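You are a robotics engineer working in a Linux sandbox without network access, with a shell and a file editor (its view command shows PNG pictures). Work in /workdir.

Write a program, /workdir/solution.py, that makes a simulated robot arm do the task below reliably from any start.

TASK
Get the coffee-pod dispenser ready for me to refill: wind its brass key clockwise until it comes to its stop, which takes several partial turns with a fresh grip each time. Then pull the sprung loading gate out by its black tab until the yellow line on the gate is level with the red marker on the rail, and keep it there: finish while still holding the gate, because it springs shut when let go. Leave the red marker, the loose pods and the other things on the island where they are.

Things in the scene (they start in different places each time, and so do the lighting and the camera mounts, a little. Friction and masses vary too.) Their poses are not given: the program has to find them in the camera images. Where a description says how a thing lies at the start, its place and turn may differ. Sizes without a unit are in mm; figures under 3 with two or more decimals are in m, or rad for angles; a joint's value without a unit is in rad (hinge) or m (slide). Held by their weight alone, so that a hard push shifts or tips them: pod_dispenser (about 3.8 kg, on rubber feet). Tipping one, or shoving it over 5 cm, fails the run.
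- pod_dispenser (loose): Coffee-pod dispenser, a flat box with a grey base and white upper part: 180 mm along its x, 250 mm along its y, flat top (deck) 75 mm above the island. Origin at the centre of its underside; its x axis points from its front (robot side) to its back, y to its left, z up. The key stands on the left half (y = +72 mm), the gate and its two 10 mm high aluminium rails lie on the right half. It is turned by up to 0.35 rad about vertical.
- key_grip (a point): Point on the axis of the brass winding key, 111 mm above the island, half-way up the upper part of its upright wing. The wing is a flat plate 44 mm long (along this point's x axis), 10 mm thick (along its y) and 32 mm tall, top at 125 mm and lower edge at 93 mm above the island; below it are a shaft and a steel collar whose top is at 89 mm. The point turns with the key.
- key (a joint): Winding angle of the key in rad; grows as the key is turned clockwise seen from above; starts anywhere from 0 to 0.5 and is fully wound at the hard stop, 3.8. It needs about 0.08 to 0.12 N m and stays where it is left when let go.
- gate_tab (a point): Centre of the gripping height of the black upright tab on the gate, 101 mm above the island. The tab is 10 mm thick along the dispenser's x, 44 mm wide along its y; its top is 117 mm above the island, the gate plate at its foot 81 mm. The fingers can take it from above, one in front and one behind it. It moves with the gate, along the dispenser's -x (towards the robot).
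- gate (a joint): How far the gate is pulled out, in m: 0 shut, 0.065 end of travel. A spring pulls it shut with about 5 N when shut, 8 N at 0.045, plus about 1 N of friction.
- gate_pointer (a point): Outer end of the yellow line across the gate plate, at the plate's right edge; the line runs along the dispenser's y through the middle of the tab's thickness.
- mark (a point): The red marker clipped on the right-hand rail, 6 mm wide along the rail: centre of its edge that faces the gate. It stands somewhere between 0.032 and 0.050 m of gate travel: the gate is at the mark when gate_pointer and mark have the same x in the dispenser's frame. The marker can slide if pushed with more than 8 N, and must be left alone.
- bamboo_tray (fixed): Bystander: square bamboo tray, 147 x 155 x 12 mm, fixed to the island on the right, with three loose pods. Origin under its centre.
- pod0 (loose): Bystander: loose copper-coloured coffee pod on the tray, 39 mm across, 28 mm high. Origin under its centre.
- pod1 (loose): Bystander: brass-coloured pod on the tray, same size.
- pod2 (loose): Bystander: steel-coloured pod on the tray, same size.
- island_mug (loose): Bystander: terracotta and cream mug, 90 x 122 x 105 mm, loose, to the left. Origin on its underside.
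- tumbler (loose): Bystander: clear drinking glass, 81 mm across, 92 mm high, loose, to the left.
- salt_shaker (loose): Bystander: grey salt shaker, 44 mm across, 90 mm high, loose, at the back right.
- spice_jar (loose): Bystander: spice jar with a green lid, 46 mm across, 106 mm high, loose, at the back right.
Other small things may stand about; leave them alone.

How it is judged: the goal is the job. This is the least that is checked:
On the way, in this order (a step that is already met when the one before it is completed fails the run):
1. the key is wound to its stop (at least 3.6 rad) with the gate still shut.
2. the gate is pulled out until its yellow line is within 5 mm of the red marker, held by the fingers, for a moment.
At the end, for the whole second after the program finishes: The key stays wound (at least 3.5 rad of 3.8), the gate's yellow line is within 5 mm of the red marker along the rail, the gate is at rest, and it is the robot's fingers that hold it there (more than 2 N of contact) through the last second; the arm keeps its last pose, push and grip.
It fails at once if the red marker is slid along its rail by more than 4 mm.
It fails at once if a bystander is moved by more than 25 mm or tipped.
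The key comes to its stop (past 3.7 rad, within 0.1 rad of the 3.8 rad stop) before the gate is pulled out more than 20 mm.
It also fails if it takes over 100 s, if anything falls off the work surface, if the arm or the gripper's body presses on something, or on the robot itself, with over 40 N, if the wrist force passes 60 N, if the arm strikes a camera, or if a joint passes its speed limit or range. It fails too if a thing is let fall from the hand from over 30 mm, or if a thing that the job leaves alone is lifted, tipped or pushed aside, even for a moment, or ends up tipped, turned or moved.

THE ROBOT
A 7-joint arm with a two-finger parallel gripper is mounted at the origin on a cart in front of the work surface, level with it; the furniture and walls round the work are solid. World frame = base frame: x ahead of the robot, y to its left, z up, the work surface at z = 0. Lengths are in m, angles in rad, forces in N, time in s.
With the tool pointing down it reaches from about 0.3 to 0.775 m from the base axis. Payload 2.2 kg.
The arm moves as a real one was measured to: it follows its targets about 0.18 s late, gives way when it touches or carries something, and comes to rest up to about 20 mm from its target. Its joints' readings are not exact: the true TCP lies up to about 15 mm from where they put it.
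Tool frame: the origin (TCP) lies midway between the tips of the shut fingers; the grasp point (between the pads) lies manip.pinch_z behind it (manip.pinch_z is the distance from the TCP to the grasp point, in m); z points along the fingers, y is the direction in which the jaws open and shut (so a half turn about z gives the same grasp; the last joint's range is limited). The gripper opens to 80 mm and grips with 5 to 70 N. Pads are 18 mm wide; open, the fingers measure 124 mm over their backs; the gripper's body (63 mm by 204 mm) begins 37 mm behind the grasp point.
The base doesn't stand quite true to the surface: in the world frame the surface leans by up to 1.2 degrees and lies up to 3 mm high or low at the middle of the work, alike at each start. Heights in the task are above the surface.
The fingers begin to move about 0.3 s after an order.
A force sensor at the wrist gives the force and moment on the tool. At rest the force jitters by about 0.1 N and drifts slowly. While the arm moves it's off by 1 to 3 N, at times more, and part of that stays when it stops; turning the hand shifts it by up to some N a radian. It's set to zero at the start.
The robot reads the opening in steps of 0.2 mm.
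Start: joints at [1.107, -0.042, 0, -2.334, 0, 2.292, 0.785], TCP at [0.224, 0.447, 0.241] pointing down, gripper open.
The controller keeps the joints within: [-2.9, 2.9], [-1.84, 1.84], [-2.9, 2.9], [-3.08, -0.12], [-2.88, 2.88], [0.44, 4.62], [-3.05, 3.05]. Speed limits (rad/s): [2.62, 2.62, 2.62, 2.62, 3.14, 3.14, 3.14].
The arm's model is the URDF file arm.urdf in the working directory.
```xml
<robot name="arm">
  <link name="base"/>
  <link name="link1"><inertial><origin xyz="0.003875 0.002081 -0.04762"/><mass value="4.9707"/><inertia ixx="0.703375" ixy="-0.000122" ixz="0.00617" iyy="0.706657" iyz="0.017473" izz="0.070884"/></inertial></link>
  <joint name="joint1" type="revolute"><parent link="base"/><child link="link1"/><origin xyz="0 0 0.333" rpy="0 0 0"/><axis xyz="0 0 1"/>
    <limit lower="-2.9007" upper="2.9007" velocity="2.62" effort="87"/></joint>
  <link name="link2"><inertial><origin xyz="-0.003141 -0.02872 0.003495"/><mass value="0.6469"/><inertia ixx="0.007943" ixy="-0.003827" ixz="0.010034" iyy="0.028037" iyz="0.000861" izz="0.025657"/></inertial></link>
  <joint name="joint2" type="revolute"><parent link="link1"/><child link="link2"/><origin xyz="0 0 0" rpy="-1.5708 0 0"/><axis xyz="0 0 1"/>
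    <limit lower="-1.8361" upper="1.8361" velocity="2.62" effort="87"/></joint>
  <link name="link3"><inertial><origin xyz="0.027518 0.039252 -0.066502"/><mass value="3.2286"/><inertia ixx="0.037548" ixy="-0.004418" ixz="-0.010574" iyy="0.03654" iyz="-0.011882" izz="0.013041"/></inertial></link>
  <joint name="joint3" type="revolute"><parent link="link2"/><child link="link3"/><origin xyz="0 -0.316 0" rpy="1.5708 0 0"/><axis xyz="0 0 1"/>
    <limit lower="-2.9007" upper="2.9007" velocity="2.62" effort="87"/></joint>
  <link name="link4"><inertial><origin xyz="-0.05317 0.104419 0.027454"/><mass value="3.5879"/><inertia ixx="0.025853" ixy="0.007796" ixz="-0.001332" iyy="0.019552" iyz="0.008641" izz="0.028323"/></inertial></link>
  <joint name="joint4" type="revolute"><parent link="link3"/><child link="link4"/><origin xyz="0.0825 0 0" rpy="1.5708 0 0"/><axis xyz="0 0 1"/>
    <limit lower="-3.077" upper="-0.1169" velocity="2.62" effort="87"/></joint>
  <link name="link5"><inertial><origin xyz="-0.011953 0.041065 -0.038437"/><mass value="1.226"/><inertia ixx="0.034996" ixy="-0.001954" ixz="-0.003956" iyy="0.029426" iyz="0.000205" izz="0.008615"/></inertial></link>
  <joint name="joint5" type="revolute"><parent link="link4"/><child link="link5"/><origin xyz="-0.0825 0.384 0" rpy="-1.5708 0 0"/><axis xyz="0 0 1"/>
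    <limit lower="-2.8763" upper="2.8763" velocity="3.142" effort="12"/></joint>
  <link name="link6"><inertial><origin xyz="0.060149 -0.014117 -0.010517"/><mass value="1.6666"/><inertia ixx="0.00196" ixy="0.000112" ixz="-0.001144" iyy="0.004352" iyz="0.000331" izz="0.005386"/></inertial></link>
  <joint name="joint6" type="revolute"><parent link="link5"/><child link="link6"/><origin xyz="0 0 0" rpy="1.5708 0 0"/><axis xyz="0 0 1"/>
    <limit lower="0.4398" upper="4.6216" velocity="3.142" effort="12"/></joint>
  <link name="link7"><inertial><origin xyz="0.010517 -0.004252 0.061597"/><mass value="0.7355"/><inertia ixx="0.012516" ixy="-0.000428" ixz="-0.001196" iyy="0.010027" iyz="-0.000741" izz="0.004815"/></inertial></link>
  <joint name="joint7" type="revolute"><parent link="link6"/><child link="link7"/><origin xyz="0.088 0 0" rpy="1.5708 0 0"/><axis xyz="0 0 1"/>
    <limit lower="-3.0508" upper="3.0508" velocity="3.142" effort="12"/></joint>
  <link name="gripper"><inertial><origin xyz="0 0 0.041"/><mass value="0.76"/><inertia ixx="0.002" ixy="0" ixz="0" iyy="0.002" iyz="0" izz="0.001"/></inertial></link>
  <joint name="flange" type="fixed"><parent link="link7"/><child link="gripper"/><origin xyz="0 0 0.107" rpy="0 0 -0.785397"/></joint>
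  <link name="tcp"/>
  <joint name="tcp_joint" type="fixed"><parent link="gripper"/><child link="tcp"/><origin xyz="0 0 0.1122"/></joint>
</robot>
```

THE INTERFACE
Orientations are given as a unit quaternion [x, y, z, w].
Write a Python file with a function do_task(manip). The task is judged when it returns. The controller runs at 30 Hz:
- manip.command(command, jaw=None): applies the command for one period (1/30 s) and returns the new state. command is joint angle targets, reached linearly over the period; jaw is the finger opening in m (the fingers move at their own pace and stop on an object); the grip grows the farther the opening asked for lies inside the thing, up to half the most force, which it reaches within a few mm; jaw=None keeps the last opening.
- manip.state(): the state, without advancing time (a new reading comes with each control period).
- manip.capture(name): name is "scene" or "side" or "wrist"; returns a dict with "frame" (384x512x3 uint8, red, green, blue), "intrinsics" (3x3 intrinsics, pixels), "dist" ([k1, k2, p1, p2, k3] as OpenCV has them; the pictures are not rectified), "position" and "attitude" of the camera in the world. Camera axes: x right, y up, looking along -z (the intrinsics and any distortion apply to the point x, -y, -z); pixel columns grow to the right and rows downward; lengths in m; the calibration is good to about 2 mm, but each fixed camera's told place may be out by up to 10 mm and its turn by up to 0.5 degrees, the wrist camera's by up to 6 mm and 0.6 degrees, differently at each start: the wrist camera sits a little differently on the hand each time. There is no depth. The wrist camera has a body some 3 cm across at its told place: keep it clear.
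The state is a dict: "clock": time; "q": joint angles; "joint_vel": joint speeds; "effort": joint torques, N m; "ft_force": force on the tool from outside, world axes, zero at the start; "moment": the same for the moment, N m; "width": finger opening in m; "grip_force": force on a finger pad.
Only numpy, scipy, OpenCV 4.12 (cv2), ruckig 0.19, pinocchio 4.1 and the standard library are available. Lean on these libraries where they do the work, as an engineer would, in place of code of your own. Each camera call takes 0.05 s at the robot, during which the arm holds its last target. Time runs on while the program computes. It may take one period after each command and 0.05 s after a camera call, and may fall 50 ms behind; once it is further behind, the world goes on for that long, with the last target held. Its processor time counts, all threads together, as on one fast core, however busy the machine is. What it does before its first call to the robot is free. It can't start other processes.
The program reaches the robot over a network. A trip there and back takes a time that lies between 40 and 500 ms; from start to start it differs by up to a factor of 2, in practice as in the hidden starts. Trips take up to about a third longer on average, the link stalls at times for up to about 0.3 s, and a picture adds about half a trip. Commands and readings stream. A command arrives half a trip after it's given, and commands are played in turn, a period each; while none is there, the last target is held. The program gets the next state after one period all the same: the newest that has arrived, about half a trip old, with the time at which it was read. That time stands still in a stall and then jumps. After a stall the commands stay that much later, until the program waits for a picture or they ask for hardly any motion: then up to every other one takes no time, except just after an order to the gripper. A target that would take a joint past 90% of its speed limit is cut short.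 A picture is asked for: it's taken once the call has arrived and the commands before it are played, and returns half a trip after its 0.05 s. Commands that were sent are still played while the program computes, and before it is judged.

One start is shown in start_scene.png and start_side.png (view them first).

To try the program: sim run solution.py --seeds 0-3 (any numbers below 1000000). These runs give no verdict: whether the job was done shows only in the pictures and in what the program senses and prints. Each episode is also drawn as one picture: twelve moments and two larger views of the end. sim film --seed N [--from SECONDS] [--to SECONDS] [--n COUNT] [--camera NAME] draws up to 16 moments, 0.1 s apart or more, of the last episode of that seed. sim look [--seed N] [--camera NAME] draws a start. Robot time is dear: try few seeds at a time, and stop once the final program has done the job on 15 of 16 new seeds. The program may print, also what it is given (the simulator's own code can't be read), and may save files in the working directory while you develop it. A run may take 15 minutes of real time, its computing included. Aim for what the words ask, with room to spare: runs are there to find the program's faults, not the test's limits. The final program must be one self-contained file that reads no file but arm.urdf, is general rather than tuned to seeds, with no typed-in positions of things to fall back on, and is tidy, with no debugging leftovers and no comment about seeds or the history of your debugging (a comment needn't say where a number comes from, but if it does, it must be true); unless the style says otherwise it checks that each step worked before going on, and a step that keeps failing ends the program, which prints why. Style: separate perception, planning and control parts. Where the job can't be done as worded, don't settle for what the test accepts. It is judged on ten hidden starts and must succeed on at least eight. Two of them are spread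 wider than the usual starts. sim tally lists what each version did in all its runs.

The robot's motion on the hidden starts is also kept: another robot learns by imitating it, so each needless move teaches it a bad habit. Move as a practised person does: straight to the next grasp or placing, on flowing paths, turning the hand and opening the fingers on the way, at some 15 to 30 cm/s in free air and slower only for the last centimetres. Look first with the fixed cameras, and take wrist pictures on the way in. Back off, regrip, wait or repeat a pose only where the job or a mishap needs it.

View /workdir/start_scene.png

View /workdir/start_side.png

```bash
cd /workdir; ls -la; sim --help; sim run --help; sim look --help; sim film --help; nproc; python3 -V; pip list 2>/dev/null
```

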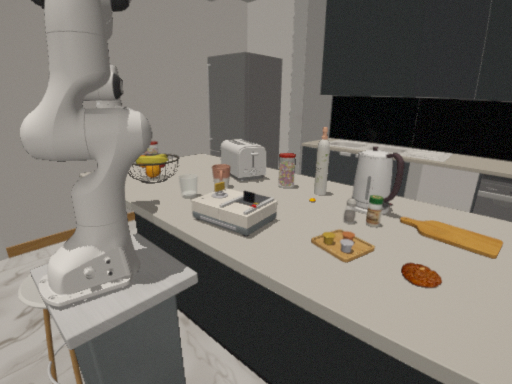

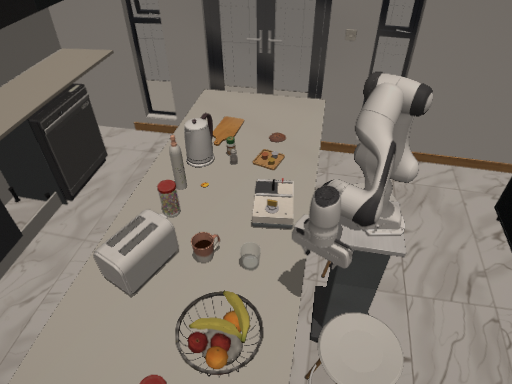

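```text
total 524
drwxr-xr-x  3 agent agent   4096 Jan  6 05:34 .
drwxr-xr-x 23 root  root    4096 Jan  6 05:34 ..
-rw-r--r--  1 agent agent   3568 Jan  1  1970 arm.urdf
drwxr-xr-x  2 agent agent   4096 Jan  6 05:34 pics
-rw-r--r--  1 agent agent 291217 Jan  1  1970 start_scene.png
-rw-r--r--  1 agent agent 223534 Jan  1  1970 start_side.png
usage: sim [-h] {run,look,film,tally} ...

positional arguments:
  {run,look,film,tally}

options:
  -h, --help            show this help message and exit
usage: sim run [-h] [--seeds SEEDS] [--film] program

positional arguments:
  program

options:
  -h, --help     show this help message and exit
  --seeds SEEDS
  --film
usage: sim look [-h] [--seed SEED] [--camera CAMERA]

options:
  -h, --help       show this help message and exit
  --seed SEED
  --camera CAMERA
usage: sim film [-h] [--seed SEED] [--from START] [--to STOP] [--n N]
                [--camera CAMERA]

options:
  -h, --help       show this help message and exit
  --seed SEED
  --from START
  --to STOP
  --n N
  --camera CAMERA
4
Python 3.13.15
```

```bash
cd /workdir; ls pics; sim look --seed 1 --camera wrist; sim look --seed 1 --camera side;  sim look --seed 2; sim tally; ls -la pics; python3 -c "import cv2,pinocchio,ruckig,scipy;print(cv2.__version__,scipy.__version__)"; python3 -c "import matplotlib"; python3 -c "import mujoco"
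```

```text
picture: /workdir/pics/look_1.png
picture: /workdir/pics/look_2.png
picture: /workdir/pics/look_3.png
no runs yet
total 796
drwxr-xr-x 2 agent agent   4096 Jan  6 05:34 .
drwxr-xr-x 3 agent agent   4096 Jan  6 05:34 ..
-rw-r--r-- 1 agent agent 281187 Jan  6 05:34 look_1.png
-rw-r--r-- 1 agent agent 226983 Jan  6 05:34 look_2.png
-rw-r--r-- 1 agent agent 293043 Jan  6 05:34 look_3.png
4.12.0 1.16.1
Traceback (most recent call last):
  File "<string>", line 1, in <module>
    import matplotlib
ModuleNotFoundError: No module named 'matplotlib'
```

View /workdir/pics/look_1.png

View /workdir/pics/look_2.png

View /workdir/pics/look_3.png

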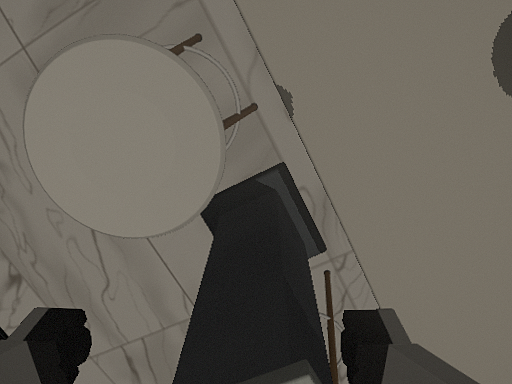

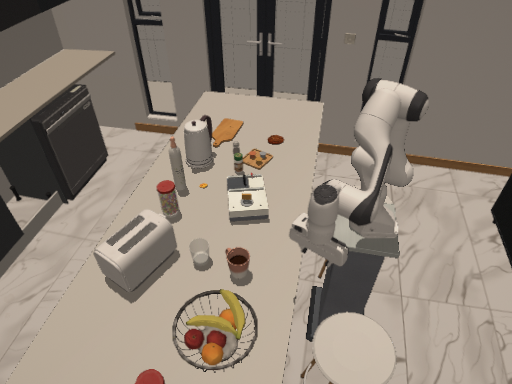

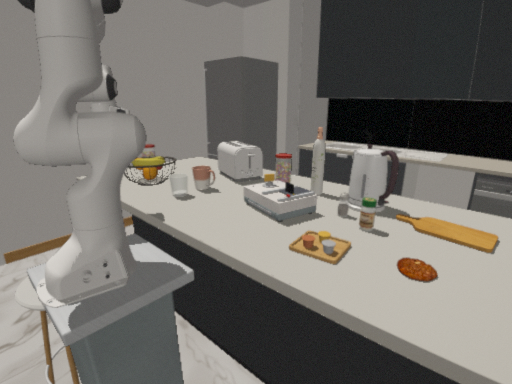

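```bash
mkdir -p /workdir/dev/data; cd /workdir; cat > dev/probe0.py <<'E'
import numpy as np, pickle, time, pinocchio as pin, cv2
from scipy.spatial.transform import Rotation as Rot
model=pin.buildModelFromUrdf('arm.urdf'); data=model.createData(); fid=model.getFrameId('tcp')
def fk(q):
    pin.framesForwardKinematics(model,data,np.array(q)); return data.oMf[fid].copy()
def ik(p,R,q):
    q=np.array(q,float)
    for i in range(100):
        T=fk(q); e=np.r_[p-T.translation,pin.log3(R@T.rotation.T)]
        J=pin.computeFrameJacobian(model,data,q,fid,pin.LOCAL_WORLD_ALIGNED)
        J[:,2]=0
        q+=np.linalg.pinv(J)@e*0.7
    return q
def down(yaw): return Rot.from_euler('z',yaw).as_matrix()@np.diag([1,-1,-1.])
def do_task(m):
    log=[];caps=[]
    print('pinch',m.pinch_z,[a for a in dir(m) if a[0]!='_'])
    s=m.state();print(s); q=np.array(s['q']); print(fk(q))
    def cap(n):
        t=m.state()['clock'];c=m.capture(n); s=m.state(); caps.append((n,c,s)); print(n,t,s['clock'],{k:v for k,v in c.items() if k!='frame'})
    for n in('scene','side','wrist'):cap(n)
    def go(p,yaw,T):
        nonlocal q
        q1=ik(np.array(p),down(yaw),q); n=int(T*30)
        for i in range(1,n+1):
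            u=i/n;c=q+(q1-q)*(10*u**3-15*u**4+6*u**5); log.append((c,m.command(c)))
        q=q1
        for i in range(30): log.append((q,m.command(q)))
        print('err',fk(log[-1][1]['q']).translation-p, log[-1][1]['ft_force'])
    go([0.45,0.05,0.32],0,2.5);cap('wrist')
    go([0.48,0.0,0.22],0,1.2);cap('wrist')
    go([0.52,0.0,0.22],-1.57,2);cap('wrist');cap('side');cap('scene')
    go([0.52,0.0,0.22],1.57,3);cap('wrist')
    pickle.dump((log,caps),open('dev/data/probe0.pkl','wb'))
    for i,(n,c,s) in enumerate(caps): cv2.imwrite(f'dev/data/p0_{i}_{n}.png',c['frame'][...,::-1])
E
sim run dev/probe0.py --seeds 1; ls dev/data pics
```

```text
seed 1: ran (18.57 s, 0.07 s of it while the program computed)
  peaks (forces smoothed over 0.04 s; joint_speed as a share of its limit): {'wrist_N': 0.95, 'joint_speed': 0.62}
  printed:
    pinch 0.0088 ['Unreachable', 'capture', 'command', 'pinch_z', 'state']
    {'clock': 0.0, 'q': array([ 1.10690053e+00, -3.85803538e-02,  1.00862581e-04, -2.33562096e+00,
            1.09782231e-06,  2.29250240e+00,  7.85398097e-01]), 'joint_vel': array([-0.00275148, -0.00019667,  0.00328668,  0.00264154,  0.00192903,
            0.00216279,  0.00132008]), 'effort': array([ -0.08908115, -27.01509619,  -0.12213125,  21.28071943,
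             0.47405187,   2.42512816,  -0.04395652]), 'ft_force': array([0., 0., 0.]), 'moment': array([ 0.00374187, -0.00856124,  0.00253293]), 'grip_force': 0.0, 'width': 0.0804}
      R =
        0.447342     0.894361  -0.00203396
        0.894351    -0.447347  -0.00405687
      -0.0045382 -4.26639e-06     -0.99999
      p = 0.223288 0.446419 0.239031
    
    scene 0.0 0.3333 {'intrinsics': array([[282.7620996 ,   0.        , 258.66315765],
           [  0.        , 282.7620996 , 191.36925722],
           [  0.        ,   0.        ,   1.        ]]), 'dist': array([-0.06467268,  0.        ,  0.        ,  0.        ,  0.        ]), 'position': array([-0.18459204, -0.66107156,  0.39953461]), 'attitude': array([ 0.53920916, -0.24470119, -0.33435348,  0.73320022])}
    side 0.3333 0.8667 {'intrinsics': array([[358.37375216,   0.        , 251.26902346],
           [  0.        , 358.37375216, 188.42679762],
           [  0.        ,   0.        ,   1.        ]]), 'dist': array([-0.09027132,  0.        ,  0.        ,  0.        ,  0.        ]), 'position': array([0.26668849, 1.22524142, 1.18695236]), 'attitude': array([-0.04217307,  0.41540224,  0.90321622, -0.09931202])}
    wrist 0.8667 1.4 {'intrinsics': array([[364.84582409,   0.        , 261.63065316],
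           [  0.        , 364.84582409, 195.22126056],
           [  0.        ,   0.        ,   1.        ]]), 'dist': array([-0.09256412,  0.        ,  0.        ,  0.        ,  0.        ]), 'position': array([0.26687932, 0.50874887, 0.3315562 ]), 'attitude': array([-0.17288644,  0.04070056, -0.22654282,  0.95767014])}
    err [ 0.00648165  0.00073567 -0.00738958] [-4.18552083 -0.37802123 -0.18976107]
    wrist 4.8833 5.3667 {'intrinsics': array([[364.84582409,   0.        , 261.63065316],
           [  0.        , 364.84582409, 195.22126056],
           [  0.        ,   0.        ,   1.        ]]), 'dist': array([-0.09256412,  0.        ,  0.        ,  0.        ,  0.        ]), 'position': array([0.53166434, 0.04112508, 0.40535392]), 'attitude': array([-0.1252214 ,  0.12371242, -0.68833838,  0.70370812])}
    err [-0.00272312  0.00207468 -0.00367221] [-4.39536221 -0.33067493  0.08131377]
    wrist 7.5667 8.0833 {'intrinsics': array([[364.84582409,   0.        , 261.63065316],
           [  0.        , 364.84582409, 195.22126056],
           [  0.        ,   0.        ,   1.        ]]), 'dist': array([-0.09256412,  0.        ,  0.        ,  0.        ,  0.        ]), 'position': array([ 0.55331551, -0.01032189,  0.30803029]), 'attitude': array([ 0.12827771, -0.13038694,  0.70123611, -0.68906603])}
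    err [-0.00764459  0.00083887 -0.0045938 ] [-5.91934263  4.97705287  0.07305021]
    wrist 11.0917 11.5583 {'intrinsics': array([[364.84582409,   0.        , 261.63065316],
           [  0.        , 364.84582409, 195.22126056],
           [  0.        ,   0.        ,   1.        ]]), 'dist': array([-0.09256412,  0.        ,  0.        ,  0.        ,  0.        ]), 'position': array([ 0.50284329, -0.07420374,  0.30826761]), 'attitude': array([ 0.00116213, -0.17521234,  0.98446255, -0.01152269])}
    side 11.5583 12.025 {'intrinsics': array([[358.37375216,   0.        , 251.26902346],
           [  0.        , 358.37375216, 188.42679762],
           [  0.        ,   0.        ,   1.        ]]), 'dist': array([-0.09027132,  0.        ,  0.        ,  0.        ,  0.        ]), 'position': array([0.26668849, 1.22524142, 1.18695236]), 'attitude': array([-0.04217307,  0.41540224,  0.90321622, -0.09931202])}
    scene 12.025 12.525 {'intrinsics': array([[282.7620996 ,   0.        , 258.66315765],
           [  0.        , 282.7620996 , 191.36925722],
           [  0.        ,   0.        ,   1.        ]]), 'dist': array([-0.06467268,  0.        ,  0.        ,  0.        ,  0.        ]), 'position': array([-0.18459204, -0.66107156,  0.39953461]), 'attitude': array([ 0.53920916, -0.24470119, -0.33435348,  0.73320022])}
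    err [-0.00708401  0.00084546 -0.00405015] [ 1.07881034  1.15787117 -0.08090322]
    wrist 16.5083 17.0667 {'intrinsics': array([[364.84582409,   0.        , 261.63065316],
           [  0.        , 364.84582409, 195.22126056],
           [  0.        ,   0.        ,   1.        ]]), 'dist': array([-0.09256412,  0.        ,  0.        ,  0.        ,  0.        ]), 'position': array([0.52507161, 0.07547209, 0.30883283]), 'attitude': array([-1.75498806e-01, -1.94944712e-04, -9.74088802e-03,  9.84431433e-01])}
seed 1 drawn, picture: /workdir/pics/film_1_1.png
1 run
dev/data:
p0_0_scene.png
p0_1_side.png
p0_2_wrist.png
p0_3_wrist.png
p0_4_wrist.png
p0_5_wrist.png
p0_6_side.png
p0_7_scene.png
p0_8_wrist.png
probe0.pkl

pics:
film_1_1.png
look_1.png
look_2.png
look_3.png
```

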